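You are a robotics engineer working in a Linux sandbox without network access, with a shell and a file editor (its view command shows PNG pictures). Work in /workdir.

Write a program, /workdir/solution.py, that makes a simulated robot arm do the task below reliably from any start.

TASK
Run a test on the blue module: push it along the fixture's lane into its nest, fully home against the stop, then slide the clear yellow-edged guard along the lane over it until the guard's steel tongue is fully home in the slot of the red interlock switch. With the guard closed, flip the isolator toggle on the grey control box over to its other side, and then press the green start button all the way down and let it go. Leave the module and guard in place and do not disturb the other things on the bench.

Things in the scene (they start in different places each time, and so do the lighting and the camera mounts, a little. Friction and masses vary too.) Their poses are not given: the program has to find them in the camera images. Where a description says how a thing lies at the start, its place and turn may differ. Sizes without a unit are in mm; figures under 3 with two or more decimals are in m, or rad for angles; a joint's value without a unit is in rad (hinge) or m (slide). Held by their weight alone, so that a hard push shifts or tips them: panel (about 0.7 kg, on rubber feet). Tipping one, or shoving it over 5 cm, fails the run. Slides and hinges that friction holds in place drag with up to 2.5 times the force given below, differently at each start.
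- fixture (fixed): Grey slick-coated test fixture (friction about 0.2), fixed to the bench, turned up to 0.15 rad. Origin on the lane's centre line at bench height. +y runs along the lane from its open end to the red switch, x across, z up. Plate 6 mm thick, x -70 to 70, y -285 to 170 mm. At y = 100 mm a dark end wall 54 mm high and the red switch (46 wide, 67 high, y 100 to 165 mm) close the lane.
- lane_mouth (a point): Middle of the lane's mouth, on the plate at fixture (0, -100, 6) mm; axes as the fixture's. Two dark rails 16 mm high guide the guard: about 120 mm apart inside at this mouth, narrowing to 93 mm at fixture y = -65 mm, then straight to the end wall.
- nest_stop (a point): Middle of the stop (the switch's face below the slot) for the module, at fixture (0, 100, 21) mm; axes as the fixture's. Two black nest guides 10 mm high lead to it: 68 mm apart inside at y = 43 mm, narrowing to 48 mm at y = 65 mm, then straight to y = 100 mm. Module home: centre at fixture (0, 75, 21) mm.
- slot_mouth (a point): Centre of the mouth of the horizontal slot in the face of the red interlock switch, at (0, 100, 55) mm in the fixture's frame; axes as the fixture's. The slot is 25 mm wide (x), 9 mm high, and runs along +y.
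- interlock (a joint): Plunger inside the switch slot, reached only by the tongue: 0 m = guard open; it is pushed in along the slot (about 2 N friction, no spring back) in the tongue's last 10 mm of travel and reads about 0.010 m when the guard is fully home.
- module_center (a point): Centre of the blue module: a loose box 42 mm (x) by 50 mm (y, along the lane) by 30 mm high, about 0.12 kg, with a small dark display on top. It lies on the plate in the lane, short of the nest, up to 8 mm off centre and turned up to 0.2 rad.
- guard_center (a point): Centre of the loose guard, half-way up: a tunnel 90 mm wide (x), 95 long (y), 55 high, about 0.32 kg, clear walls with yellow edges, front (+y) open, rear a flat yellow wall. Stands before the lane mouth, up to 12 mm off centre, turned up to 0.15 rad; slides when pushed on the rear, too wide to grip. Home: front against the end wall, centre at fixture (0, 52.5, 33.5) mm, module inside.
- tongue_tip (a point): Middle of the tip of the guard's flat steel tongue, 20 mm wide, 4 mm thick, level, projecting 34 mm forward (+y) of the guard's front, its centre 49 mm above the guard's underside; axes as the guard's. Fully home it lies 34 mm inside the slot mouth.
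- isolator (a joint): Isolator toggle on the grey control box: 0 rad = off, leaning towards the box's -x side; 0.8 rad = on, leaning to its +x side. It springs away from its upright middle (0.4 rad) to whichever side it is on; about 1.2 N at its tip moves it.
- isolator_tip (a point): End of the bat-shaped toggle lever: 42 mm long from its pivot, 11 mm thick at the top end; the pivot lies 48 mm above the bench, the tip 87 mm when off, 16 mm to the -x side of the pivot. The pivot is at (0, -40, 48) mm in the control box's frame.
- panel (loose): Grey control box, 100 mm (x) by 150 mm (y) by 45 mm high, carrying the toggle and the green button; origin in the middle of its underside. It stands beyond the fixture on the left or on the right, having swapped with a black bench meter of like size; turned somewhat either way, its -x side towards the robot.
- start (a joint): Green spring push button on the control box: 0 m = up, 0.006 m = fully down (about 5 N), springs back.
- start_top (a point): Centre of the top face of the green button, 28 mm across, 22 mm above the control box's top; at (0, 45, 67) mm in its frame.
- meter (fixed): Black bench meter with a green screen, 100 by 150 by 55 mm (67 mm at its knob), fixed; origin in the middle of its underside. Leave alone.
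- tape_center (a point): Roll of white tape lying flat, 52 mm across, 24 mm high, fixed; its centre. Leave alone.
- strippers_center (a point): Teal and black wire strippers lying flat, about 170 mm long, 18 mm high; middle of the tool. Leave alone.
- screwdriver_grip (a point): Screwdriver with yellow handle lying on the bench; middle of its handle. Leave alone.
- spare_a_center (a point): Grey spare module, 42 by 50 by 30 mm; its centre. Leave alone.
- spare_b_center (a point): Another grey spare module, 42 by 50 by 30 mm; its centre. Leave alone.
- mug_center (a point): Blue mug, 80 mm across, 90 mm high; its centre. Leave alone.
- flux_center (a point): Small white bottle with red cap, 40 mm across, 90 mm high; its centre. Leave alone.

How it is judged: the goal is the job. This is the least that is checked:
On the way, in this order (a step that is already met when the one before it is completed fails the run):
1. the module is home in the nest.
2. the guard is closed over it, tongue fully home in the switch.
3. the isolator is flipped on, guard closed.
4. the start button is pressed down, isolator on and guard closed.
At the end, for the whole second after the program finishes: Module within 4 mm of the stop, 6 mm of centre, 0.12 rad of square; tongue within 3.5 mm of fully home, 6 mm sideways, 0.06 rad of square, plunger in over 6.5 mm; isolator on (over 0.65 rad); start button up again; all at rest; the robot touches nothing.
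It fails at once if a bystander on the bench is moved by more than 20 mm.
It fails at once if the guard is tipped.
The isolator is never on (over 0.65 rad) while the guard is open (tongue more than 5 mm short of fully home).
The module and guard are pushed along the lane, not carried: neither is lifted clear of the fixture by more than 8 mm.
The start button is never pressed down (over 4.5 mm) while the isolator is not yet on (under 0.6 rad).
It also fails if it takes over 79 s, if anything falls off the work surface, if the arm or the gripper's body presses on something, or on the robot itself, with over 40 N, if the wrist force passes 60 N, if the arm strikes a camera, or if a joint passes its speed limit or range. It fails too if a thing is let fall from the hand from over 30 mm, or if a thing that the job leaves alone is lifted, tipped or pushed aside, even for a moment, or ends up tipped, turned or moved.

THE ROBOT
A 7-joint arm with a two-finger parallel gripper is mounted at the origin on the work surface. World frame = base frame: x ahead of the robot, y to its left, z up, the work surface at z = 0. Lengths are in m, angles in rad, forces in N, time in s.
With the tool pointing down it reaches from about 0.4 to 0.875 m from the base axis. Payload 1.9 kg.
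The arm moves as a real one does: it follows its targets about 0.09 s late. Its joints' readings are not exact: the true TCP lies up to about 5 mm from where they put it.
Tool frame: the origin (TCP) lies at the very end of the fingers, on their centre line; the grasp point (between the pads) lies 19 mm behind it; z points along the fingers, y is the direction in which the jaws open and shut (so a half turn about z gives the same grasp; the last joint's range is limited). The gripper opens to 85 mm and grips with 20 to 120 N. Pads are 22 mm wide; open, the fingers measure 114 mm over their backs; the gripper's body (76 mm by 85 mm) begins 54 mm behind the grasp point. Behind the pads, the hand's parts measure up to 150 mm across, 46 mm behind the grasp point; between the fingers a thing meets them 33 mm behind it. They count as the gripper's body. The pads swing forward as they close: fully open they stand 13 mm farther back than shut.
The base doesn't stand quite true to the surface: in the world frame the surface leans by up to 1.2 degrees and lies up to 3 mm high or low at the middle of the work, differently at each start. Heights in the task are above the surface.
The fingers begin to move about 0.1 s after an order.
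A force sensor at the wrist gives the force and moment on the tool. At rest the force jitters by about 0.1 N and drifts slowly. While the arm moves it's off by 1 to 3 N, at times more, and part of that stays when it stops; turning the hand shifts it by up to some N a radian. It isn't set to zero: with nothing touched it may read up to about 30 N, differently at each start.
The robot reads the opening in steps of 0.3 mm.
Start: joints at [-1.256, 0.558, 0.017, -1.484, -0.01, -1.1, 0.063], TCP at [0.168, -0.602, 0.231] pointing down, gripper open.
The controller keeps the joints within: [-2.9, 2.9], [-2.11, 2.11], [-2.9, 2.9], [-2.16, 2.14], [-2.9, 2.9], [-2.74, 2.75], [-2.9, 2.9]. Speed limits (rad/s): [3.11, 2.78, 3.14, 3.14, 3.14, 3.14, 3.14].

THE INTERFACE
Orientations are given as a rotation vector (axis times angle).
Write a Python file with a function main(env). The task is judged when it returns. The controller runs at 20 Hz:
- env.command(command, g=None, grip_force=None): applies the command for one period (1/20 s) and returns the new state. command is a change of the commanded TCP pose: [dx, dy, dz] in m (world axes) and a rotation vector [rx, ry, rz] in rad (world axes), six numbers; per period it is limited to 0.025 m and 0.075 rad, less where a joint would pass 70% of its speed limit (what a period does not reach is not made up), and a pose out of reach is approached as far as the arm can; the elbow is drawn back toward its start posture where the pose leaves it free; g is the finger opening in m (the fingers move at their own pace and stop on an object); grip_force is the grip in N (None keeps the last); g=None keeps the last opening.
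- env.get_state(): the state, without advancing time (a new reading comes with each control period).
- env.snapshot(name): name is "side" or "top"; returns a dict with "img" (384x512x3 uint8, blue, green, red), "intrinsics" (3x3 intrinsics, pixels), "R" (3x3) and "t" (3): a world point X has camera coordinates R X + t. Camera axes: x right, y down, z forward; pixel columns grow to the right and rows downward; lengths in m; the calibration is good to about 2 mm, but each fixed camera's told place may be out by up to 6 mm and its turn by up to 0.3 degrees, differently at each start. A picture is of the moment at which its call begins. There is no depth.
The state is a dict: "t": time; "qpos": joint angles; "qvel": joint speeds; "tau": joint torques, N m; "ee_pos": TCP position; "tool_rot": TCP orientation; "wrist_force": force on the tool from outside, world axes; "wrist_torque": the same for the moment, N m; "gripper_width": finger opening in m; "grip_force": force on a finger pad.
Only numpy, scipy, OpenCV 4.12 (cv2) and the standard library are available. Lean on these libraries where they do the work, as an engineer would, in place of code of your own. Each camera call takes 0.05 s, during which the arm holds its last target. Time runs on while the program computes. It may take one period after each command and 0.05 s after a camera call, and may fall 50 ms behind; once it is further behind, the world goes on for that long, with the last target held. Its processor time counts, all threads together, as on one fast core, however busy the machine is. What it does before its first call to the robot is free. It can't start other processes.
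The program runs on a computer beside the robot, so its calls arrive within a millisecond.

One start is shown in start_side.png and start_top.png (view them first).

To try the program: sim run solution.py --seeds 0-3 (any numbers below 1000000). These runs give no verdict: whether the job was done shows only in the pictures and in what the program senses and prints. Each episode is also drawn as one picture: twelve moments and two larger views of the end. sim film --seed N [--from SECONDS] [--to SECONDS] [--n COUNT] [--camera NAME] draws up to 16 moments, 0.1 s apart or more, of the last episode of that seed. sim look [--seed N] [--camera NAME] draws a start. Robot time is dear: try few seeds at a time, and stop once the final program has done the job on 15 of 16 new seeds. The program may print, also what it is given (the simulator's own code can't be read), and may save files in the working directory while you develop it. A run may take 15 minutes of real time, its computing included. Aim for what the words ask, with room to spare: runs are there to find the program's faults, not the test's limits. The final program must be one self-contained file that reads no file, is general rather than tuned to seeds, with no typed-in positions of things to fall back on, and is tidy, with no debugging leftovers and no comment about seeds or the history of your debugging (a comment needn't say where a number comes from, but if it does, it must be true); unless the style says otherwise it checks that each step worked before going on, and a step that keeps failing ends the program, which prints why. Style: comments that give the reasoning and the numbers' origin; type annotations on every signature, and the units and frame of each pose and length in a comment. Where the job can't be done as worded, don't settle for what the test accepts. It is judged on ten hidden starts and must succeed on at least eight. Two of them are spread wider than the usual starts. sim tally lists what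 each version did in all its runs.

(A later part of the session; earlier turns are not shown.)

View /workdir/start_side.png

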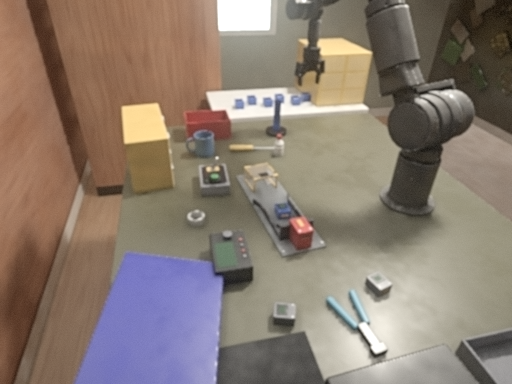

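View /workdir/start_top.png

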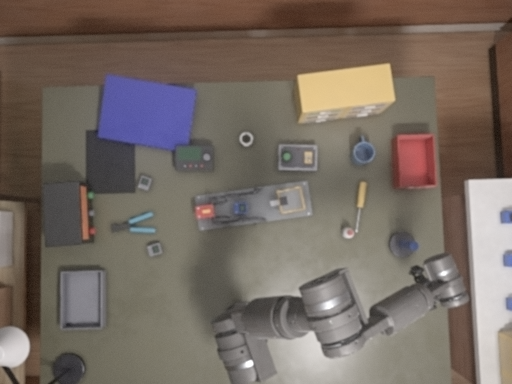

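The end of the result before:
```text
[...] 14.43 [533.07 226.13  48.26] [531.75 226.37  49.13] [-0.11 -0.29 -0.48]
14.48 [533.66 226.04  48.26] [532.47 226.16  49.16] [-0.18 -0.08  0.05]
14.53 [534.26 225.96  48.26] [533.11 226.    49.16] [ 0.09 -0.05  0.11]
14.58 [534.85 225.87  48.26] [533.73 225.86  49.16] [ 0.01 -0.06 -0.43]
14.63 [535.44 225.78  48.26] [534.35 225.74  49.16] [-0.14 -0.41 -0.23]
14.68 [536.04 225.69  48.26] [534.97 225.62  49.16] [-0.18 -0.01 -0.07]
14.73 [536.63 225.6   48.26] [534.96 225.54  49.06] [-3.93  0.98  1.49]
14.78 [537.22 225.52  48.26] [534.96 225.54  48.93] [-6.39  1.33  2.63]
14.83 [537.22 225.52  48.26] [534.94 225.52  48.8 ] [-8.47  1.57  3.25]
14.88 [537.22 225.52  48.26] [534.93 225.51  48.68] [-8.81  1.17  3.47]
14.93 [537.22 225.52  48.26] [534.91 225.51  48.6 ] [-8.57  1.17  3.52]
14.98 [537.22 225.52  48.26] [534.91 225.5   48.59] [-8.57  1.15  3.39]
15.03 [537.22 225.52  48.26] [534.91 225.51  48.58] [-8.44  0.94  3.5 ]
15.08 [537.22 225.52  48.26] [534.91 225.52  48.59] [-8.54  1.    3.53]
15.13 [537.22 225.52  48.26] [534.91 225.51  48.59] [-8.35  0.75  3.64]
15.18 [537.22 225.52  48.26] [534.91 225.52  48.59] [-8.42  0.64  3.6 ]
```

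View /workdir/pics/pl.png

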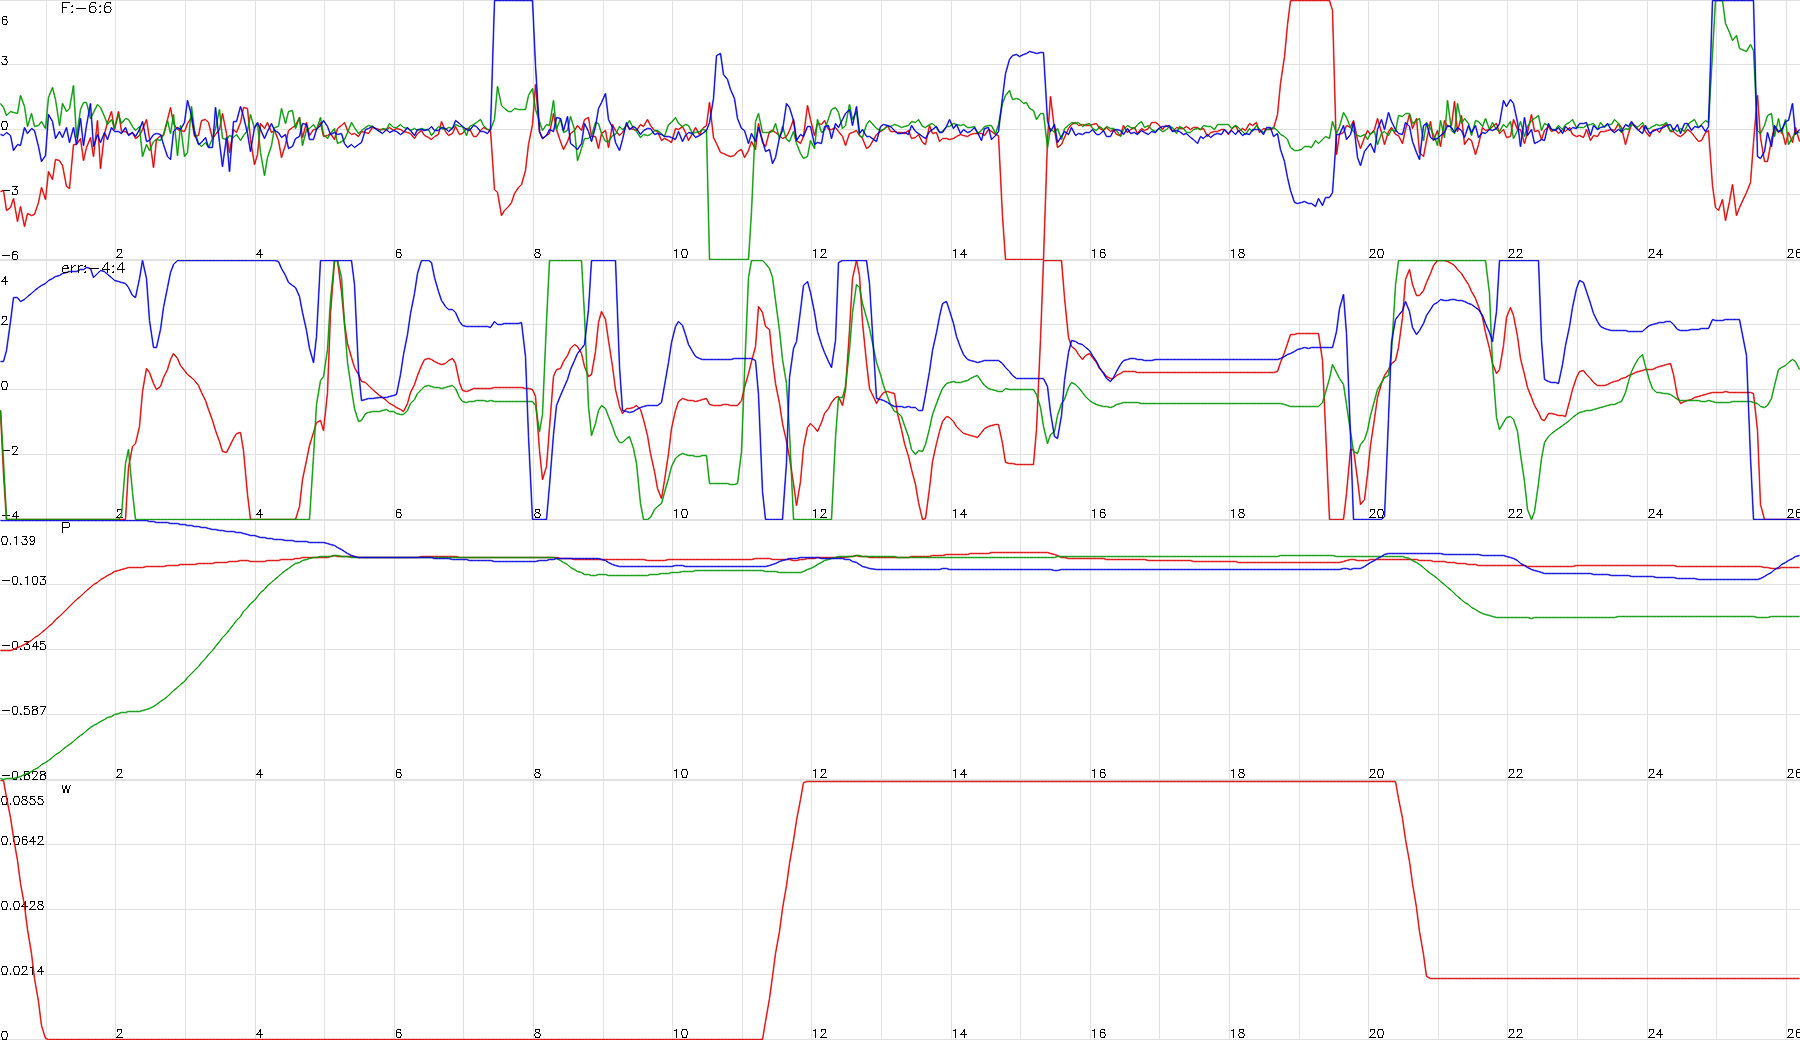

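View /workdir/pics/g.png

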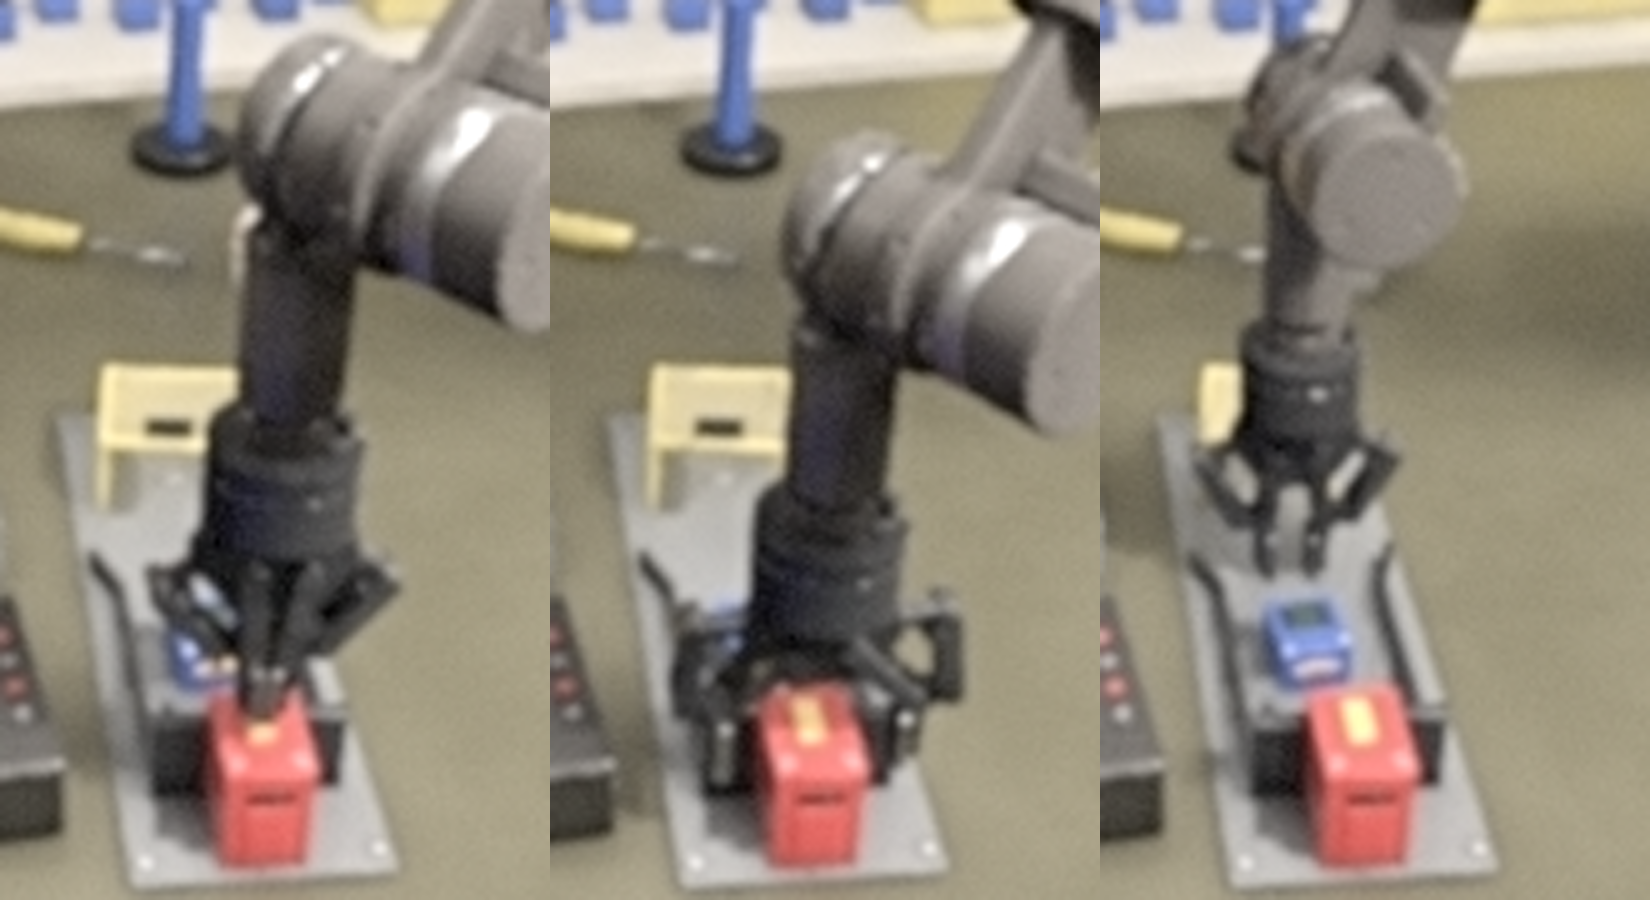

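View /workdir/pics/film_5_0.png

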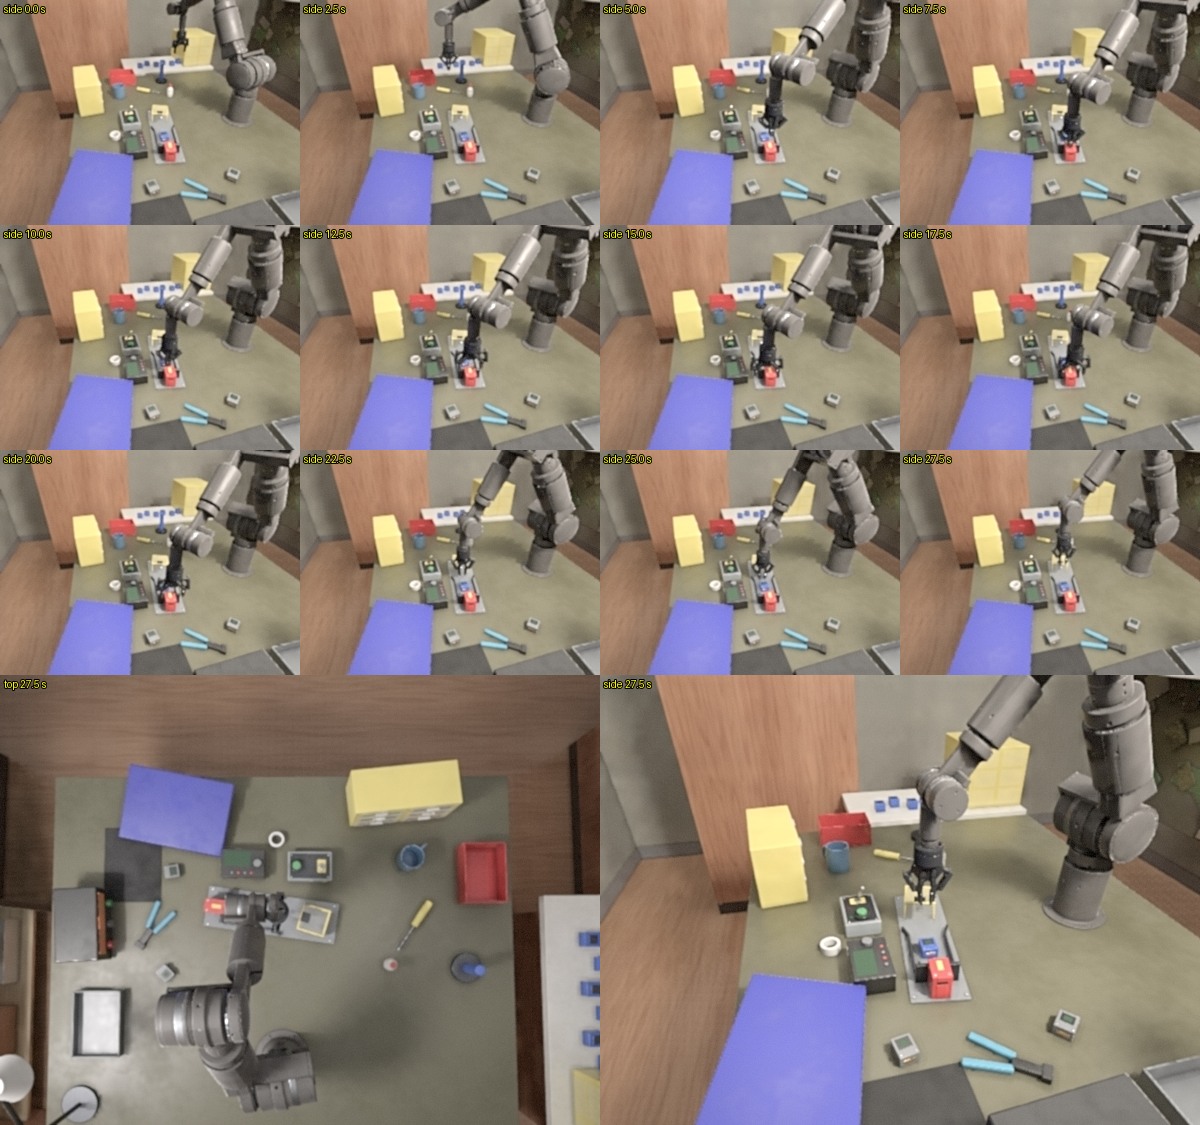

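```bash
cd /workdir; cat > solution.py <<'E'
"""Load the blue module, close the guard, flip the isolator and press start.

The top camera finds the things by fitting drawn models of them to its picture. That
places them well relative to each other, but the camera's mount and the arm's joints
together can be some 15 mm out, so the arm first touches the fixture to learn the offset.

Lengths are in m, angles in rad, forces in N and times in s unless marked otherwise.
Frames (z is up in all of them):
  world    the robot's base, as the camera's calibration or the arm's readings have it;
  fixture  on the lane's centre line at bench height, +y along the lane to the switch;
  panel    under the middle of the control box, +y to the button, +x the toggle's on side.
"""
from dataclasses import dataclass, replace
from typing import Any, Sequence

import cv2
import numpy as np
from scipy.ndimage import uniform_filter1d
from scipy.optimize import least_squares
from scipy.spatial.transform import Rotation
from scipy.special import expit

MM = 1e-3  # m per mm
PERIOD = 0.05  # s, the controller's period
ATTEMPTS = 3  # tries at a step before the program gives up
UP = np.array([0.0, 0.0, 1.0])  # unit vector, any frame


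class StepFailed(Exception):
    """A step did not work and the job must not go on."""


@dataclass(frozen=True)
class Frame:
    """An upright frame: origin (x, y, z in m) and yaw (rad) in its parent frame."""

    origin: np.ndarray
    yaw: float

    @property
    def axes(self) -> np.ndarray:
        """Rows: this frame's x, y and z unit vectors in the parent frame."""
        c, s = np.cos(self.yaw), np.sin(self.yaw)
        return np.array([[c, s, 0.0], [-s, c, 0.0], [0.0, 0.0, 1.0]])

    def at(self, *point: Any) -> np.ndarray:
        """The point x, y, z (m, this frame; numbers or arrays) in the parent frame, m."""
        return np.stack(np.broadcast_arrays(*point), axis=-1) @ self.axes + self.origin

    def local(self, point: np.ndarray) -> np.ndarray:
        """A point (m, parent frame) in this frame, m."""
        return self.axes @ (point - self.origin)

    def relative_to(self, other: "Frame") -> "Frame":
        """This frame's pose in `other`; both have the same parent."""
        return Frame(other.local(self.origin), self.yaw - other.yaw)

    def shifted(self, offset: np.ndarray) -> "Frame":
        """This frame moved by `offset` (m, parent frame)."""
        return Frame(self.origin + offset, self.yaw)


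WORLD = Frame(np.zeros(3), 0.0)

# ------------------------------------------------------------------------------ models

Colour = tuple[int, int, int]  # blue, green, red


@dataclass(frozen=True)
class Part:
    """An upright convex prism in its thing's frame, heights above the bench."""

    outline: np.ndarray  # corners (x, y), m
    bottom: float  # m
    top: float  # m
    colour: Colour


Placed = tuple[Sequence[Part], Frame]  # a model and its pose in the world


def prism(corners: Any, z0: float, z1: float, colour: Colour) -> Part:
    """A part from corners (x, y) and two heights, all in mm in the thing's frame."""
    return Part(np.array(corners) * MM, z0 * MM, z1 * MM, colour)


def box(x: float, y0: float, y1: float, z0: float, z1: float, colour: Colour) -> Part:
    """A block from -x to x, y0 to y1 and z0 to z1, in mm in the thing's frame."""
    return prism([(-x, y0), (x, y0), (x, y1), (-x, y1)], z0, z1, colour)


def bars(x0: float, y0: float, x1: float, y1: float, z0: float, z1: float,
         colour: Colour) -> list[Part]:
    """A mirrored pair of 6 mm bars, inner face (x0, y0) to (x1, y1); mm, thing's frame."""
    corners = np.array([(x0, y0), (x0 + 6, y0), (x1 + 6, y1), (x1, y1)])
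    return [prism(corners * (side, 1), z0, z1, colour) for side in (1, -1)]


# Typical colours in the top camera. They only start the search: the fit solves for the
# colours afresh, since the lighting varies.
BENCH, GREY, LIGHT, DARK = (95, 110, 112), (145, 140, 140), (165, 165, 162), (65, 62, 62)
RED, YELLOW, BLUE, GREEN = (95, 95, 200), (145, 195, 210), (165, 110, 85), (135, 175, 130)

# Sizes are the task's; bar widths, labels and other trim were read off camera pictures.
FIXTURE = [
    box(70, -285, 170, 0, 6, GREY),  # plate
    *bars(60, -100, 46.5, -65, 6, 22, DARK), *bars(46.5, -65, 46.5, 100, 6, 22, DARK),  # rails
    *bars(34, 43, 24, 65, 6, 16, DARK), *bars(24, 65, 24, 100, 6, 16, DARK),  # nest guides
    box(52, 100, 108, 6, 60, DARK),  # end wall
    box(23, 100, 165, 6, 73, RED),  # switch
    box(8, 110, 142, 73, 73.1, YELLOW),  # its label
]
MODULE = [box(21, -25, 25, 6, 36, BLUE), box(13, -17, 4, 36, 36.1, DARK)]  # body, display
GUARD = [
    box(10, 47.5, 81.5, 53, 57, LIGHT),  # tongue
    box(45, -47.5, -41.5, 6, 61, YELLOW),  # rear wall
    box(45, 41.5, 47.5, 55, 61, YELLOW), *bars(39, -47.5, 39, 47.5, 55, 61, YELLOW),  # edges
    box(15, 14, 40, 61, 61.1, DARK),  # the tongue's mount
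]
PANEL = [
    box(50, -75, 75, 0, 45, LIGHT),  # case
    box(42, -66, 66, 45, 45.1, DARK),  # face
    box(26, -57, -23, 45.1, 45.2, YELLOW),  # plate under the toggle
    prism([(15 * np.cos(a), 45 + 15 * np.sin(a)) for a in np.arange(10) * np.pi / 5],
          60, 67, GREEN),  # button
]

# ------------------------------------------------------------------------------ vision


class View:
    """One picture from the top camera, and the means to find models in it."""

    def __init__(self, env: Any) -> None:
        shot = env.snapshot("top")
        self.image = shot["img"].astype(np.float32)
        self.projection = shot["intrinsics"] @ np.c_[shot["R"], shot["t"]]

    def project(self, points: np.ndarray) -> np.ndarray:
        """Pixels (column, row) of points (m, world)."""
        rays = points @ self.projection[:, :3].T + self.projection[:, 3]
        return rays[..., :2] / rays[..., 2:]

    def search(self, name: str, model: Sequence[Part], frame: Frame, area: Sequence[float],
               height: float, max_yaw: float, ground: Colour) -> Frame:
        """Rough world pose of a model, by template matching in a plan view.

        The plan covers `area` (x0, x1, y0, y1; m in `frame`) at `height` (m above the
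        bench); yaws up to `max_yaw` (rad from `frame`) are tried, on a `ground` colour.
        """
        cell = 3 * MM  # a little under the 4 mm that a pixel covers
        xs, ys = np.meshgrid(np.arange(*area[:2], cell), np.arange(*area[2:], cell))
        pixels = self.project(frame.at(xs, ys, height)).astype(np.float32)
        plan = cv2.remap(self.image, pixels, None, cv2.INTER_LINEAR)
        matches = []
        for yaw in np.linspace(-max_yaw, max_yaw, 15):
            turned = Frame(np.zeros(3), yaw)
            outlines = [turned.at(*part.outline.T, 0.0)[:, :2] / cell for part in model]
            low = np.floor(np.vstack(outlines).min(axis=0)) - 2
            width, rows = (np.vstack(outlines).max(axis=0) - low + 4).astype(int)
            template = np.full((rows, width, 3), ground, np.uint8)
            for part, outline in zip(model, outlines):
                cv2.fillConvexPoly(template, np.int32((outline - low) * 16), part.colour,
                                   cv2.LINE_AA, shift=4)
            scores = cv2.matchTemplate(plan, template.astype(np.float32), cv2.TM_CCOEFF_NORMED)
            _, score, _, corner = cv2.minMaxLoc(scores)
            x, y = (area[0], area[2]) + (corner - low) * cell
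            matches.append((score, Frame(frame.at(x, y, 0.0), frame.yaw + yaw)))
        score, pose = max(matches, key=lambda match: match[0])
        if score < MIN_MATCH:
            raise StepFailed(f"cannot see the {name} (best match {score:.2f})")
        return pose

    def layers(self, thing: Placed, pixels: np.ndarray) -> list[tuple[float, np.ndarray, Colour]]:
        """Faces of a thing as (height in m, share of each of `pixels` covered, colour)."""
        model, pose = thing
        layers = []
        for part in model:
            top, bottom = (self.project(pose.at(*part.outline.T, z))
                           for z in (part.top, part.bottom))
            # The sides of a tall part show, in a shade of their own, beside its top.
            tall = part.top - part.bottom > 8 * MM
            for corners in [np.r_[top, bottom], top] if tall else [top]:
                hull = corners[cv2.convexHull(np.float32(corners), returnPoints=False)[:, 0]]
                edges = np.roll(hull, -1, axis=0) - hull
                inward = edges[:, ::-1] * (-1, 1) / np.linalg.norm(edges, axis=1, keepdims=True)
                depth = inward @ pixels.T - (inward * hull).sum(axis=1, keepdims=True)
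                # Edges 0.4 pixel soft imitate the lens and make the fit smooth in the pose.
                layers.append((part.top, expit(depth / 0.4).prod(axis=0), part.colour))
        return layers

    def refine(self, model: Sequence[Part], rough: Frame, others: Sequence[Placed] = ()) -> Frame:
        """The world pose near `rough` at which the model, drawn among `others`, fits best."""
        corners = np.vstack([self.project(rough.at(*part.outline.T, z))
                             for part in model for z in (part.bottom, part.top)])
        mask = np.zeros(self.image.shape[:2], np.uint8)
        cv2.fillConvexPoly(mask, cv2.convexHull(np.int32(corners.round())), 1)
        rows, columns = np.nonzero(cv2.dilate(mask, np.ones((7, 7), np.uint8)))
        pixels, seen = np.c_[columns, rows].astype(float), self.image[rows, columns]
        backdrop = [layer for thing in others for layer in self.layers(thing, pixels)]
        ramps = (pixels - pixels.mean(axis=0)) / np.ptp(pixels, axis=0)  # for uneven light

        def moved(change: np.ndarray) -> Frame:
            """`rough` changed by world x, y in mm and yaw in 0.01 rad."""
            return Frame(rough.origin + np.r_[change[:2] * MM, 0.0], rough.yaw + change[2] * 0.01)

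        def misfit(change: np.ndarray) -> np.ndarray:
            """Drawn minus seen grey levels, with the best colours for this pose."""
            layers = backdrop + self.layers((model, moved(change)), pixels)
            shares, colours, uncovered = [], [], np.ones(len(pixels))
            for _, cover, colour in sorted(layers, key=lambda layer: layer[0])[::-1]:
                shares.append(uncovered * cover)
                colours.append(colour)
                uncovered = uncovered * (1 - cover)
            mix = np.column_stack([*shares, uncovered, ramps])
            usual = np.array([*colours, BENCH, (0, 0, 0), (0, 0, 0)])
            # A weak pull to the usual colours settles those of faces that hardly show.
            solved = np.linalg.solve(mix.T @ mix + 0.3 * np.eye(len(usual)),
                                     mix.T @ seen + 0.3 * usual)
            return (mix @ solved - seen).ravel()

        # The soft loss discounts shadows and glints, which the models leave out.
        fit = least_squares(misfit, np.zeros(3), loss="soft_l1", f_scale=8, xtol=1e-2,
                            ftol=1e-4, max_nfev=15)
        return moved(fit.x)


MIN_MATCH = 0.35  # template correlation below which a thing counts as not seen


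@dataclass(frozen=True)
class Slider:
    """A thing to be pushed home along the lane. Lengths in m; y and z in the fixture frame."""

    name: str
    model: Sequence[Part]
    half_length: float  # from its centre to its rear face
    home_y: float  # of its centre
    centred_y: float  # of its centre, when its front is half-way into the narrowing guides
    careful: float  # the last stretch of travel, where it may meet something solid
    opening: float  # of the fingers: wide, so that their two edges keep it square
    tip_z: float  # of the fingertips


# The fingertips run 10 mm above the plate for the module. For the guard they run high:
# the plunger resists the tongue at z = 55 mm, and a low push would rear the guard up.
MODULE_SLIDER = Slider("module", MODULE, 25 * MM, 75 * MM, 29 * MM, 8 * MM, 18 * MM, 16 * MM)
GUARD_SLIDER = Slider("guard", GUARD, 47.5 * MM, 52.5 * MM, -130 * MM, 40 * MM, 50 * MM, 39 * MM)


def find_slider(view: View, slider: Slider, fixture: Frame) -> Frame:
    """World pose of the module or the guard, anywhere on the fixture (world pose, as seen)."""
    area = (-0.1, 0.1, -0.34, 0.17)  # m, fixture frame: the plate and some overhang
    top = max(part.top for part in slider.model)
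    rough = view.search(slider.name, slider.model, fixture, area, top, 0.42, GREY)
    return view.refine(slider.model, rough, [(FIXTURE, fixture)])


def survey(view: View) -> tuple[Frame, Frame, Frame, Frame]:
    """World poses, as the camera has them, of the fixture, module, guard and panel."""
    reach = (0.25, 0.95, -0.7, 0.7)  # m, world: the bench in front of the robot
    fixture = view.search("fixture", FIXTURE, WORLD, reach, 20 * MM, 0.35, BENCH)
    fixture = view.refine(FIXTURE, fixture)
    module = find_slider(view, MODULE_SLIDER, fixture)
    guard = find_slider(view, GUARD_SLIDER, fixture)
    fixture = view.refine(FIXTURE, fixture, [(MODULE, module), (GUARD, guard)])
    panel = view.search("control box", PANEL, WORLD, reach, 45 * MM, 0.84, BENCH)
    return fixture, module, guard, view.refine(PANEL, panel, [(FIXTURE, fixture)])


# --------------------------------------------------------------------------------- arm

PAD_HALF_WIDTH = 11 * MM  # along the tool's x
FULLY_OPEN = 85 * MM
TRAVEL_Z = 120 * MM  # TCP above the bench; the mug, bottle and toggle stand 90 mm high
FAST, GENTLE = 0.35, 0.10  # m/s, through free air and down beside things
BUMP = 12.0  # N; well above the 3 N or so that motion alone puts on the sensor


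def tip_setback(opening: float) -> float:
    """How far (m) the fingertips stand behind the TCP at an opening (m).

    The pads swing on an arc, 13 mm back when fully open; a parabola is close enough.
    """
    return 13 * MM * (opening / FULLY_OPEN) ** 2


class Arm:
    """Moves the hand, which always points down. Positions are TCP positions, m, world.

    The hand's yaw (rad, world) is that of a frame along whose x axis the jaws open.
    """

    def __init__(self, env: Any) -> None:
        self.env = env
        self.state = env.get_state()
        self.target = self.state["ee_pos"].copy()
        self.rotation = Rotation.from_rotvec(self.state["tool_rot"])
        self.yaw = float(self.rotation.as_euler("ZYX")[0]) + np.pi / 2
        self.zero = self.state["wrist_force"].copy()

    @property
    def position(self) -> np.ndarray:
        """Measured TCP position, m, world."""
        return self.state["ee_pos"]

    @property
    def force(self) -> np.ndarray:
        """Force on the hand since it was last tared, N, world."""
        return self.state["wrist_force"] - self.zero

    def step(self, target: np.ndarray, yaw: float | None = None,
             opening: float | None = None) -> None:
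        """Command a position (m, world), yaw (rad, world) and opening (m) for one period."""
        self.yaw = self.yaw if yaw is None else yaw
        rotation = Rotation.from_euler("ZX", [self.yaw - np.pi / 2, np.pi])
        turn = (rotation * self.rotation.inv()).as_rotvec()
        self.state = self.env.command(np.r_[target - self.target, turn], g=opening, grip_force=20)
        self.target, self.rotation = target, rotation

    def hold(self, seconds: float) -> np.ndarray:
        """Keep still; return the mean force meanwhile, N, world."""
        forces = []
        for _ in range(round(seconds / PERIOD)):
            self.step(self.target)
            forces.append(self.force)
        return np.mean(forces, axis=0)

    def tare(self) -> None:
        """Let the arm catch up, touching nothing, and take the force there as zero."""
        self.hold(0.15)
        self.zero = self.zero + self.hold(0.15)
        # Joint friction leaves 1 or 2 mm; much more means the target is out of reach.
        if np.linalg.norm(self.position - self.target) > 8 * MM:
            raise StepFailed(f"the arm cannot reach {self.target.round(3)} m")

    def travel(self, points: Sequence[np.ndarray], speed: float, yaw: float | None = None,
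               opening: float | None = None) -> None:
        """Go through points (m, world) at `speed` (m/s), ending at `yaw` and `opening` (m).

        The corners are rounded. Meeting anything on the way is a failure.
        """
        path = np.array([self.target, *points])
        times = np.r_[0.0, np.linalg.norm(np.diff(path, axis=0), axis=1).cumsum() / speed]
        turn = 0.0 if yaw is None else yaw - self.yaw
        count = int(max(times[-1], abs(turn)) / PERIOD) + 1  # turning at 1 rad/s at most
        share = np.arange(count + 1) / count
        poses = np.column_stack([*(np.interp(share * times[-1], times, axis) for axis in path.T),
                                 self.yaw + share * turn])
        # A moving average over a quarter second ramps the speed and rounds the corners.
        poses = uniform_filter1d(np.pad(poses, ((1, 2), (0, 0)), "edge"), 5, axis=0, mode="nearest")
        for index, pose in enumerate(poses):
            self.step(pose[:3], pose[3], opening)
            # The first periods may still carry the force of a contact being left.
            if index > 4 and np.linalg.norm(self.force) > BUMP:
                self.step(self.position + 2 * MM * UP)
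                raise StepFailed(f"the hand met something at {self.position.round(3)} m")
            self.zero = self.zero + 0.05 * self.force * (index > 4)  # follow the sensor's drift

    def hop(self, goal: np.ndarray, level: float, yaw: float, opening: float) -> None:
        """Rise to the height `level` (m, world) and cross to above `goal` (m, world).

        The hand turns to `yaw` (rad, world) and goes to `opening` (m) only once it is up.
        """
        self.travel([np.r_[self.target[:2], level]], FAST)
        self.travel([np.r_[goal[:2], level]], FAST, yaw, opening)

    def advance(self, direction: np.ndarray, distance: float, speed: float, limit: float) -> bool:
        """Creep along a world unit vector; True if `limit` (N) resists within `distance` (m)."""
        for _ in range(round(distance / (speed * PERIOD))):
            self.step(self.target + direction * speed * PERIOD)
            if -self.force @ direction > limit:
                return True
        return False

    def touch(self, name: str, direction: np.ndarray, distance: float, speed: float) -> np.ndarray:
        """Feel for a solid face along a world unit vector; return the TCP there, m, world.

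        The target runs ahead of the arm, so it is drawn back at once to keep the force low.
        """
        self.tare()
        if not self.advance(direction, distance, speed, 2.0):  # N, four times the noise
            raise StepFailed(f"did not feel the {name} where the camera saw it")
        contact = self.position.copy()
        self.step(self.target - direction * 4 * MM)
        self.hold(0.1)
        return contact


# ------------------------------------------------------------------------------- steps

SIDEWAYS_TOUCH, DOWNWARD_TOUCH = 0.018, 0.006  # m/s; the arm is far stiffer downwards


def register_fixture(arm: Arm, seen: Frame, module: Frame, guard: Frame) -> Frame:
    """The fixture's pose by the arm's readings, from touching its switch and plate.

    `seen` is its world pose by the camera; `module` and `guard` are poses in the fixture.
    """
    across, along, _ = seen.axes
    level = seen.origin[2] + TRAVEL_Z

    # Swing round the base, high over the clutter: the straight way leaves the arm's reach.
    above = seen.at(0.0, 62 * MM, TRAVEL_Z)
    middle = (arm.target + above)[:2]
    middle *= np.mean([np.hypot(*arm.target[:2]), np.hypot(*above[:2])]) / np.hypot(*middle)
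    arm.travel([np.r_[middle, arm.target[2] + 40 * MM], above + 30 * MM * UP], FAST, seen.yaw, 0.0)

    # y: the switch's face at y = 100 mm, touched from over the nest, above the module's top.
    arm.travel([seen.at(0.0, 62 * MM, 54 * MM)], GENTLE * 1.5)
    contact = seen.local(arm.touch("switch's face", along, 55 * MM, SIDEWAYS_TOUCH))
    fixture = seen.shifted(along * (contact[1] + PAD_HALF_WIDTH - 100 * MM))

    # x: straddle the 46 mm switch, behind the end wall, and touch its side with one pad.
    astride = fixture.at(0.0, 138 * MM, 56 * MM - tip_setback(FULLY_OPEN))
    arm.hop(astride, level - 25 * MM, fixture.yaw, FULLY_OPEN)
    arm.hold(0.3)  # the fingers take about 0.6 s to open
    arm.travel([astride], GENTLE)
    contact = fixture.local(arm.touch("switch's side", across, 42 * MM, SIDEWAYS_TOUCH))
    fixture = fixture.shifted(across * (contact[0] - (FULLY_OPEN / 2 - 23 * MM)))

    # z: the 6 mm plate, midway between the module's rear and the tip of the guard's tongue.
    gap_y = (module.at(0.0, -25 * MM, 0.0)[1] + guard.at(0.0, 81.5 * MM, 0.0)[1]) / 2
    arm.travel([arm.target - across * 10 * MM], GENTLE)
    arm.hop(fixture.at(0.0, gap_y, 0.0), level - 20 * MM, fixture.yaw, 0.0)
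    # 14 mm allow for the bench's height and lean and for the arm's own error.
    arm.travel([fixture.at(0.0, gap_y, (6 + 14) * MM)], GENTLE * 1.5)
    contact = fixture.local(arm.touch("fixture's plate", -UP, 30 * MM, DOWNWARD_TOUCH))
    return fixture.shifted(UP * (contact[2] - 6 * MM))


def push(arm: Arm, fixture: Frame, slider: Slider, start: Frame) -> float:
    """Push a slider from `start` (its pose in the fixture) until it stops.

    The fingers meet its rear flat on and steer it onto the centre line, so the guides
    have little left to do. Returns how far short of home it stopped by feel, m.
    """
    seated = 11.0  # N; plate friction and the stiffest plunger come to about 6 N
    height = slider.tip_z - tip_setback(slider.opening)
    behind = slider.half_length + PAD_HALF_WIDTH  # m, from its centre to the TCP when pushing
    first = start.at(0.0, -behind - 9 * MM, 0.0)  # m, fixture frame; 9 mm clear of its rear
    touch_y, home_y = first[1] + 9 * MM, slider.home_y - behind
    centred_y = max(slider.centred_y - behind, touch_y + 30 * MM)

    entry = fixture.at(first[0], first[1], height)
    # Already down in the lane just behind the thing, the hand need not go up and over.
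    if np.linalg.norm(entry - arm.target) > 60 * MM:
        arm.hop(entry, fixture.origin[2] + TRAVEL_Z, fixture.yaw + start.yaw, slider.opening)
        arm.travel([entry], GENTLE)
    else:
        arm.travel([np.r_[arm.target[:2], entry[2]], entry], GENTLE, fixture.yaw + start.yaw,
                   slider.opening)
    arm.tare()

    y = first[1]
    # The target may pass home by 8 mm: the arm gives a little as the force builds up.
    while y < home_y + 8 * MM and -arm.force @ fixture.axes[1] < seated:
        speed = np.interp(y, [touch_y, touch_y + 15 * MM], [0.025, 0.05])  # m/s
        speed = min(speed, np.interp(home_y - y, [4 * MM, slider.careful, slider.careful + 15 * MM],
                                     [0.008, 0.02, 0.05]))
        y += speed * PERIOD
        askew = np.interp(y, [touch_y, centred_y], [1.0, 0.0])
        arm.step(fixture.at(first[0] * askew, y, height), fixture.yaw + start.yaw * askew)
    arm.hold(0.15)
    short = home_y - fixture.local(arm.position)[1]
    # Back off before rising, or the pads would drag the rear up with them.
    arm.travel([arm.target - fixture.axes[1] * 10 * MM], GENTLE)
    return float(short)


def push_home(arm: Arm, seen: Frame, fixture: Frame, slider: Slider, start: Frame) -> None:
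    """Push a slider home from `start` (its pose in the fixture); confirm by feel and by eye.

    `seen` and `fixture` are the fixture's world pose by the camera and by the arm.
    """
    lookout = fixture.at(0.0, -270 * MM, TRAVEL_Z)  # the arm here leaves the nest in view
    for _ in range(ATTEMPTS):
        short = push(arm, fixture, slider, start)
        arm.hop(lookout, lookout[2], fixture.yaw, GUARD_SLIDER.opening)
        start = find_slider(View(arm.env), slider, seen).relative_to(seen)
        miss = np.hypot(start.origin[0], start.origin[1] - slider.home_y)
        report = (f"{short / MM:.1f} mm short by feel; {miss / MM:.1f} mm and "
                  f"{start.yaw:.2f} rad from home by eye")
        # Feel is the finer measure; the eye shows that it was this thing that was felt.
        if abs(short) < 2.5 * MM and miss < 7 * MM:
            print(f"{slider.name} home: {report}")
            return
        print(f"{slider.name} not home: {report}")
    raise StepFailed(f"the {slider.name} will not go home")


def level_panel(arm: Arm, panel: Frame) -> Frame:
    """The panel's world pose with its height found by touching the bare part of its top."""
    spot = panel.at(-10 * MM, -3 * MM, (45 + 11) * MM)  # 11 mm allow for the bench's lean
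    arm.hop(spot, panel.origin[2] + TRAVEL_Z, panel.yaw, 0.0)
    arm.travel([spot], GENTLE)
    contact = panel.local(arm.touch("control box's top", -UP, 24 * MM, DOWNWARD_TOUCH))
    return panel.shifted(UP * (contact[2] - 45 * MM))


def flip_isolator(arm: Arm, panel: Frame) -> None:
    """Push the toggle over its middle with the inside of one pad; `panel` is a world pose."""
    opening = 50 * MM
    height = 74 * MM - tip_setback(opening)
    start = panel.at(-32 * MM + opening / 2, -40 * MM, height)
    arm.hop(start, panel.origin[2] + 105 * MM, panel.yaw, opening)
    arm.travel([start], GENTLE)
    arm.tare()
    arm.advance(panel.axes[0], 34 * MM, 0.012, 2.8)
    arm.hold(0.4)
    arm.travel([arm.target - panel.axes[0] * 5 * MM], GENTLE)


def press_start(arm: Arm, panel: Frame) -> None:
    """Press the button to its stop and let it up again; `panel` is a world pose."""
    above = panel.at(0.0, 45 * MM, (67 + 5) * MM)
    arm.hop(above, panel.origin[2] + TRAVEL_Z, panel.yaw, 0.0)
    arm.env.snapshot("side")
    arm.travel([above], GENTLE)
    arm.tare()
    arm.advance(-UP, 16 * MM, 0.005, 10.0)
    arm.hold(0.3)
    print(panel.local(arm.position), arm.force)
    arm.advance(UP, 10 * MM, 0.01, 100)


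def main(env: Any) -> None:
    """Do the job, or stop at the first step that cannot be done and say why."""
    arm = Arm(env)
    try:
        seen, module, guard, panel = survey(View(env))
        module, guard = module.relative_to(seen), guard.relative_to(seen)
        fixture = register_fixture(arm, seen, module, guard)
        print(seen, module, guard, panel, (fixture.origin - seen.origin) / MM, sep="\n")
        push_home(arm, seen, fixture, MODULE_SLIDER, module)
        push_home(arm, seen, fixture, GUARD_SLIDER, guard)
        # The camera is out by much the same at the panel as at the fixture beside it.
        panel = level_panel(arm, panel.shifted(fixture.origin - seen.origin))
        print(panel)
        flip_isolator(arm, panel)
        press_start(arm, panel)
        arm.travel([arm.target + 70 * MM * UP], FAST)
        print("test started")
    except StepFailed as failure:
        print(f"stopped: {failure}")
E
cat > t2.py <<'E'
import solution as S, numpy as np, cv2, pickle, time, sys, glob
c=pickle.load(open('data/cap2.pkl','rb'))['top'][0]
class Env:
    def __init__(s,i): s.i=i
    def snapshot(s,n): return dict(c,img=s.i)
sc=[]; mm=cv2.minMaxLoc
def spy(a): r=mm(a); sc.append(r[1]); return r
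cv2.minMaxLoc=spy
for k in range(len(glob.glob('looks/top_*'))):
    sc.clear(); t=time.process_time()
    try: f,m,g,p=S.survey(S.View(Env(cv2.imread(f'looks/top_{k}.png'))))
    except S.StepFailed as e: print(k,e); continue
    o=lambda F:'%6.1f %6.1f %5.2f |'%(*(F.origin[:2]*1e3),F.yaw)
    print('%2d'%k,o(f),o(m.relative_to(f)),o(g.relative_to(f)),o(p),np.array(sc).reshape(4,-1).max(1).round(2),'%.1f'%(time.process_time()-t))
E
for s in $(seq 24 59); do p=$(sim look --seed $s --camera top | awk '{print $2}'); mv $p looks/top_$s.png; done; python3 t2.py
```

```text
 0  495.7  117.1 -0.16 |    6.6 -172.3 -0.17 |    0.8 -206.1 -0.15 |  649.6  -77.7 -0.02 | [0.6  0.65 0.78 0.79] 1.6
 1  466.8   82.1  0.14 |  -25.8   93.2  0.45 |    9.0 -208.4 -0.13 |  659.4 -169.6  0.13 | [0.62 0.6  0.72 0.59] 1.8
 2  419.9  -55.7 -0.16 |    1.9   -8.0 -0.19 |   -4.0 -209.7 -0.11 |  582.4 -107.5 -0.10 | [0.64 0.72 0.75 0.73] 1.5
 3  507.2  -11.7  0.00 |   -2.6 -179.1  0.12 |   -0.9 -210.5  0.11 |  677.1  -51.5  0.27 | [0.57 0.71 0.75 0.64] 1.8
 4  461.2   86.4 -0.04 |   -7.1 -183.4 -0.01 |  -10.0 -215.5 -0.04 |  644.8  -80.1  0.22 | [0.56 0.68 0.65 0.66] 1.6
 5  491.1   46.3 -0.07 |   -7.4 -170.9 -0.07 |  -12.1 -203.0 -0.09 |  628.1 -248.1  0.05 | [0.58 0.76 0.81 0.77] 1.8
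 6  476.9   78.1 -0.06 |   -1.6 -187.6  0.08 |    0.2 -219.5  0.09 |  635.1 -220.3  0.03 | [0.54 0.69 0.64 0.76] 1.7
 7  504.8 -104.7  0.06 |    1.9 -174.8  0.09 |    5.0 -205.0  0.10 |  678.3 -154.3  0.05 | [0.59 0.74 0.82 0.7 ] 1.6
 8  452.3  -17.0 -0.17 |    6.0  -11.6 -0.30 |  -12.3 -214.5  0.15 |  643.6  -33.2  0.08 | [0.61 0.68 0.67 0.7 ] 1.6
 9  491.8   38.7  0.09 |   -4.7 -180.1 -0.12 |  -11.6 -211.9 -0.14 |  663.9  -63.2  0.23 | [0.64 0.73 0.79 0.73] 1.6
10  457.8   28.2 -0.19 |  -32.8   93.3 -0.18 |    6.0 -219.4 -0.12 |  582.9 -202.7 -0.34 | [0.58 0.6  0.65 0.58] 1.9
11  469.9  -23.5  0.13 |   -8.2 -189.7 -0.01 |  -12.1 -221.1 -0.04 |  644.6  -46.9  0.12 | [0.53 0.6  0.73 0.66] 1.6
12  445.9  -23.4 -0.13 |   -2.0  -15.6 -0.09 |   10.6 -206.8  0.01 |  694.3  -28.1  0.09 | [0.57 0.61 0.72 0.7 ] 1.7
13  462.7  -72.3 -0.08 |   -7.0   -1.5 -0.15 |    9.7 -202.1  0.10 |  629.1  -64.2 -0.01 | [0.64 0.71 0.75 0.7 ] 1.9
14  447.2   21.4 -0.02 |    0.2 -181.3 -0.02 |    0.6 -213.5 -0.03 |  654.0 -110.6 -0.08 | [0.6  0.67 0.75 0.52] 1.8
15  441.0  -84.1  0.03 |  -30.5 -141.9 -0.05 |    1.1 -209.0  0.06 |  609.9  -71.9  0.10 | [0.57 0.56 0.65 0.56] 1.6
16  445.0   65.3 -0.05 |  -12.5 -170.6  0.05 |  -10.3 -205.5  0.06 |  603.3 -147.8  0.06 | [0.65 0.69 0.77 0.72] 1.6
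17  454.9  -52.3 -0.17 |    4.7 -189.9  0.04 |    4.7 -221.3  0.01 |  676.6  -97.4  0.24 | [0.63 0.69 0.84 0.71] 1.5
18  515.7   17.6 -0.04 |  -10.7 -168.1  0.03 |  -11.6 -199.5  0.01 |  691.8  -74.6 -0.09 | [0.5  0.67 0.59 0.61] 1.8
19  453.4   96.7 -0.16 |   -6.6  -11.8 -0.05 |   -9.8 -211.5 -0.13 |  577.0 -130.4 -0.12 | [0.65 0.65 0.69 0.62] 1.5
20  482.7  -19.3 -0.01 |   -2.4  -19.7  0.18 |    3.8 -214.3 -0.07 |  655.4 -246.9 -0.03 | [0.56 0.64 0.65 0.66] 1.9
21  403.8  -28.3 -0.13 |   11.4 -180.0  0.05 |   13.9 -211.5  0.06 |  572.8  -89.1  0.25 | [0.6  0.68 0.79 0.56] 1.7
22  499.9  -90.0  0.01 |   -1.8 -189.5  0.16 |    2.6 -219.6  0.16 |  694.4  -71.5 -0.07 | [0.58 0.67 0.72 0.6 ] 1.9
23  442.3  -26.3 -0.16 |    3.9   -4.2 -0.15 |    8.0 -212.8 -0.04 |  639.1  472.0 -0.02 | [0.6  0.61 0.73 0.46] 1.6
24  484.9  -63.0 -0.04 |    8.0 -176.3  0.02 |    7.0 -206.6 -0.02 |  681.3 -173.6 -0.12 | [0.61 0.66 0.8  0.77] 1.6
25  504.1  -32.4  0.06 |    5.5 -179.2  0.12 |    9.2 -210.5  0.13 |  696.6  -10.2  0.24 | [0.58 0.62 0.66 0.58] 1.5
26  490.0  -19.3 -0.10 |   -0.8 -183.6 -0.11 |   -7.3 -214.4 -0.16 |  663.0 -104.0  0.20 | [0.51 0.61 0.6  0.62] 1.6
27  497.5  111.7 -0.09 |   -0.5 -170.1 -0.06 |   -2.2 -204.0 -0.10 |  643.6 -269.1 -0.18 | [0.58 0.69 0.76 0.52] 1.8
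28  438.6   -7.2 -0.17 |   -1.2 -172.6  0.10 |    2.8 -204.6  0.09 |  596.3  -73.0 -0.08 | [0.6  0.72 0.72 0.61] 1.4
29  496.2   19.5  0.10 |    1.0 -188.2  0.02 |    1.0 -220.0  0.06 |  684.2 -156.4 -0.11 | [0.63 0.67 0.81 0.61] 1.4
30  412.3  -74.3  0.04 |    4.3   -2.6 -0.10 |   -1.6 -212.4  0.04 |  577.8 -143.8  0.07 | [0.59 0.69 0.67 0.67] 1.6
31  428.9 -104.7 -0.10 |   24.8 -134.1 -0.03 |   -4.9 -203.9  0.06 |  668.5  -95.5 -0.11 | [0.6  0.58 0.7  0.66] 1.4
32  467.6  -54.9  0.09 |   -9.2 -192.0  0.03 |   -8.2 -222.4  0.02 |  654.1 -169.9  0.06 | [0.63 0.69 0.8  0.73] 1.7
33  488.2  -11.9 -0.14 |    7.3  -22.5  0.03 |   -6.6 -210.3  0.13 |  675.6  130.0 -0.16 | [0.61 0.63 0.73 0.63] 1.6
34  434.5   27.8 -0.17 |    6.3 -172.9  0.02 |    7.2 -205.5  0.02 |  691.0  -89.6  0.10 | [0.61 0.7  0.73 0.57] 1.6
35  474.2   72.6  0.10 |  -14.3 -184.6  0.17 |  -11.6 -216.7  0.14 |  688.6  -74.1 -0.03 | [0.53 0.69 0.68 0.75] 1.5
36  447.5  -41.5 -0.07 |   -2.5 -191.2 -0.02 |   -2.6 -222.5 -0.03 |  594.1 -462.6  0.29 | [0.59 0.68 0.77 0.44] 1.4
37  478.8  -52.5  0.06 |   -8.3 -192.2  0.12 |   -6.9 -222.7  0.06 |  682.1 -112.3  0.02 | [0.67 0.71 0.82 0.81] 1.4
38  467.1  130.6  0.01 |    2.6 -171.2  0.07 |    4.3 -206.2  0.06 |  660.7 -111.9  0.17 | [0.57 0.66 0.74 0.63] 1.6
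39  485.0   97.9 -0.15 |    1.5   -4.0  0.14 |    0.1 -213.1  0.01 |  619.4 -166.0  0.03 | [0.62 0.65 0.66 0.47] 1.4
40  439.4  124.2 -0.14 |    7.2 -173.4 -0.12 |    2.6 -206.9 -0.12 |  651.7 -203.9 -0.11 | [0.56 0.67 0.76 0.74] 1.4
41  441.6   22.5  0.08 |   -6.3 -181.0  0.06 |   -1.6 -213.4  0.11 |  679.7 -127.0  0.09 | [0.61 0.66 0.75 0.55] 1.5
42  466.9   84.3  0.03 |    5.4 -192.6 -0.01 |    6.0 -225.8  0.01 |  678.4  -85.2  0.30 | [0.59 0.69 0.72 0.49] 1.6
43  453.1  119.4 -0.14 |    8.2 -175.4 -0.08 |    5.8 -209.4 -0.06 |  653.3  140.6  0.00 | [0.63 0.65 0.79 0.78] 1.7
44  476.2   84.4  0.15 |    8.4 -176.9 -0.09 |    5.7 -210.0 -0.03 |  677.9 -190.9 -0.35 | [0.6  0.67 0.81 0.73] 1.8
45  476.7   43.1  0.00 |  -13.0 -189.7 -0.08 |  -16.5 -220.7 -0.08 |  664.9  -87.1  0.30 | [0.58 0.65 0.71 0.61] 2.2
46  525.0  -25.0  0.03 |    1.2 -174.3 -0.00 |   -1.1 -204.9 -0.01 |  687.2 -130.6  0.12 | [0.47 0.64 0.61 0.6 ] 1.6
47  465.1  -68.2 -0.11 |   -1.5 -190.6  0.10 |    1.0 -221.5  0.09 |  681.7 -199.2 -0.22 | [0.63 0.68 0.77 0.7 ] 1.7
48  474.7   65.0  0.07 |   16.7 -179.3 -0.11 |   12.2 -211.4 -0.14 |  682.1 -142.8 -0.05 | [0.57 0.68 0.75 0.73] 1.5
49  424.1  -80.0  0.03 |    2.4 -191.9  0.05 |    3.2 -222.3  0.03 |  626.3  -69.3  0.10 | [0.58 0.7  0.81 0.67] 1.6
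50  487.5   95.1 -0.01 |    5.1  -12.5 -0.13 |    7.0 -208.7  0.01 |  701.6  -65.4 -0.13 | [0.57 0.74 0.73 0.64] 1.5
51  464.0  -37.8 -0.12 |   -5.1 -181.0  0.10 |   -2.9 -211.9  0.09 |  661.8  -39.6  0.42 | [0.61 0.62 0.76 0.67] 1.6
52  450.6  -20.8 -0.16 |    0.4    2.2 -0.16 |   -6.1 -203.6 -0.00 |  631.6  154.4 -0.14 | [0.63 0.67 0.74 0.67] 1.7
53  451.7  114.1  0.13 |   -6.5   -5.1  0.12 |   12.3 -208.3 -0.06 |  649.5 -168.1 -0.10 | [0.66 0.68 0.72 0.63] 1.7
54  450.1  -28.9  0.12 |   10.5 -172.7  0.03 |   10.5 -203.7  0.02 |  708.5  -88.0  0.08 | [0.51 0.67 0.61 0.68] 1.7
55  457.0   14.4 -0.10 |  -25.1   94.3  0.45 |  -15.4 -211.4  0.02 |  712.6  -77.9  0.25 | [0.58 0.57 0.75 0.63] 2.0
56  479.6  -33.6 -0.08 |    0.5   -7.3  0.01 |  -10.5 -214.4 -0.03 |  653.4 -137.4  0.10 | [0.58 0.62 0.6  0.65] 1.8
57  449.7  -77.0 -0.05 |   -6.9 -187.3  0.03 |   -7.4 -218.0 -0.01 |  679.0 -120.3  0.20 | [0.61 0.6  0.82 0.68] 1.6
58  478.6  100.8 -0.07 |   -3.5  -17.5  0.14 |  -12.4 -207.6  0.10 |  644.4 -159.9  0.15 | [0.59 0.64 0.54 0.68] 1.8
59  427.7   49.8 -0.08 |  -10.0 -174.6  0.06 |   -7.1 -206.7  0.07 |  634.5  -94.9 -0.19 | [0.57 0.71 0.8  0.63] 1.8
```

```bash
cd /workdir; python3 - <<'E'
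s=open('solution.py').read()
s=s.replace('''class View:
''','''MIN_MATCH = 0.35  # template correlation below which a thing counts as not seen


def stress_hue(image: np.ndarray) -> np.ndarray:
    """A BGR image as luma and chroma, luma played down: shadows and glints change it most."""
    return cv2.cvtColor(np.float32(image), cv2.COLOR_BGR2YCrCb) * np.float32([LW, 1, 1])


class View:
''',1).replace('''MIN_MATCH = 0.35  # template correlation below which a thing counts as not seen


@dataclass''','@dataclass')
s=s.replace("plan = cv2.remap(self.image, pixels, None, cv2.INTER_LINEAR)","plan = stress_hue(cv2.remap(self.image, pixels, None, cv2.INTER_LINEAR))").replace("template.astype(np.float32), cv2.TM","stress_hue(template), cv2.TM")
open('solution.py','w').write(s)
E
cat > t3.py <<'E'
import solution as S, numpy as np, cv2, pickle, sys, glob
cv2.setNumThreads(1)
S.LW=float(sys.argv[1])
c=pickle.load(open('data/cap2.pkl','rb'))['top'][0]
class Env:
    def __init__(s,i): s.i=i
    def snapshot(s,n): return dict(c,img=s.i)
maps=[]; mm=cv2.minMaxLoc
def spy(a): maps.append(a); return mm(a)
cv2.minMaxLoc=spy
R=[]
for k in range(len(glob.glob('looks/top_*'))):
    maps.clear(); S.survey(S.View(Env(cv2.imread(f'looks/top_{k}.png')))); r=[]
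    for j in range(4):
        M=maps[j*15:j*15+15]; b=max(M,key=lambda a:a.max()); x,y=mm(b)[3]; rad=[25,10,14,20][j]
        sec=-1
        for a in M:
            a=a.copy(); dx=(a.shape[1]-b.shape[1])//2; dy=(a.shape[0]-b.shape[0])//2
            cv2.circle(a,(x+dx,y+dy),rad,-1,-1); sec=max(sec,a.max())
        r+=[b.max(),sec,b.max()-sec]
    R.append(r)
R=np.array(R); print(S.LW,'min best',R[:,0::3].min(0).round(2),'max 2nd',R[:,1::3].max(0).round(2),'min gap',R[:,2::3].min(0).round(2),R[:,2::3].argmin(0))
E
export OMP_NUM_THREADS=1 OPENBLAS_NUM_THREADS=1; for w in 0.1 0.2 0.3 0.45; do python3 t3.py $w & done; wait
```

```text
0.45 min best [0.53 0.53 0.58 0.44] max 2nd [0.32 0.46 0.31 0.46] min gap [0.24 0.12 0.35 0.02] [11 25 18 23]
0.2 min best [0.59 0.65 0.64 0.53] max 2nd [0.5  0.48 0.29 0.51] min gap [0.23 0.24 0.38 0.04] [ 1  1 18 23]
0.1 min best [0.62 0.71 0.67 0.65] max 2nd [0.57 0.55 0.32 0.57] min gap [0.17 0.18 0.38 0.16] [ 1  1  2 23]
0.3 min best [0.56 0.59 0.61 0.44] max 2nd [0.41 0.44 0.29 0.47] min gap [0.25 0.23 0.37 0.  ] [11 44 18 23]
```

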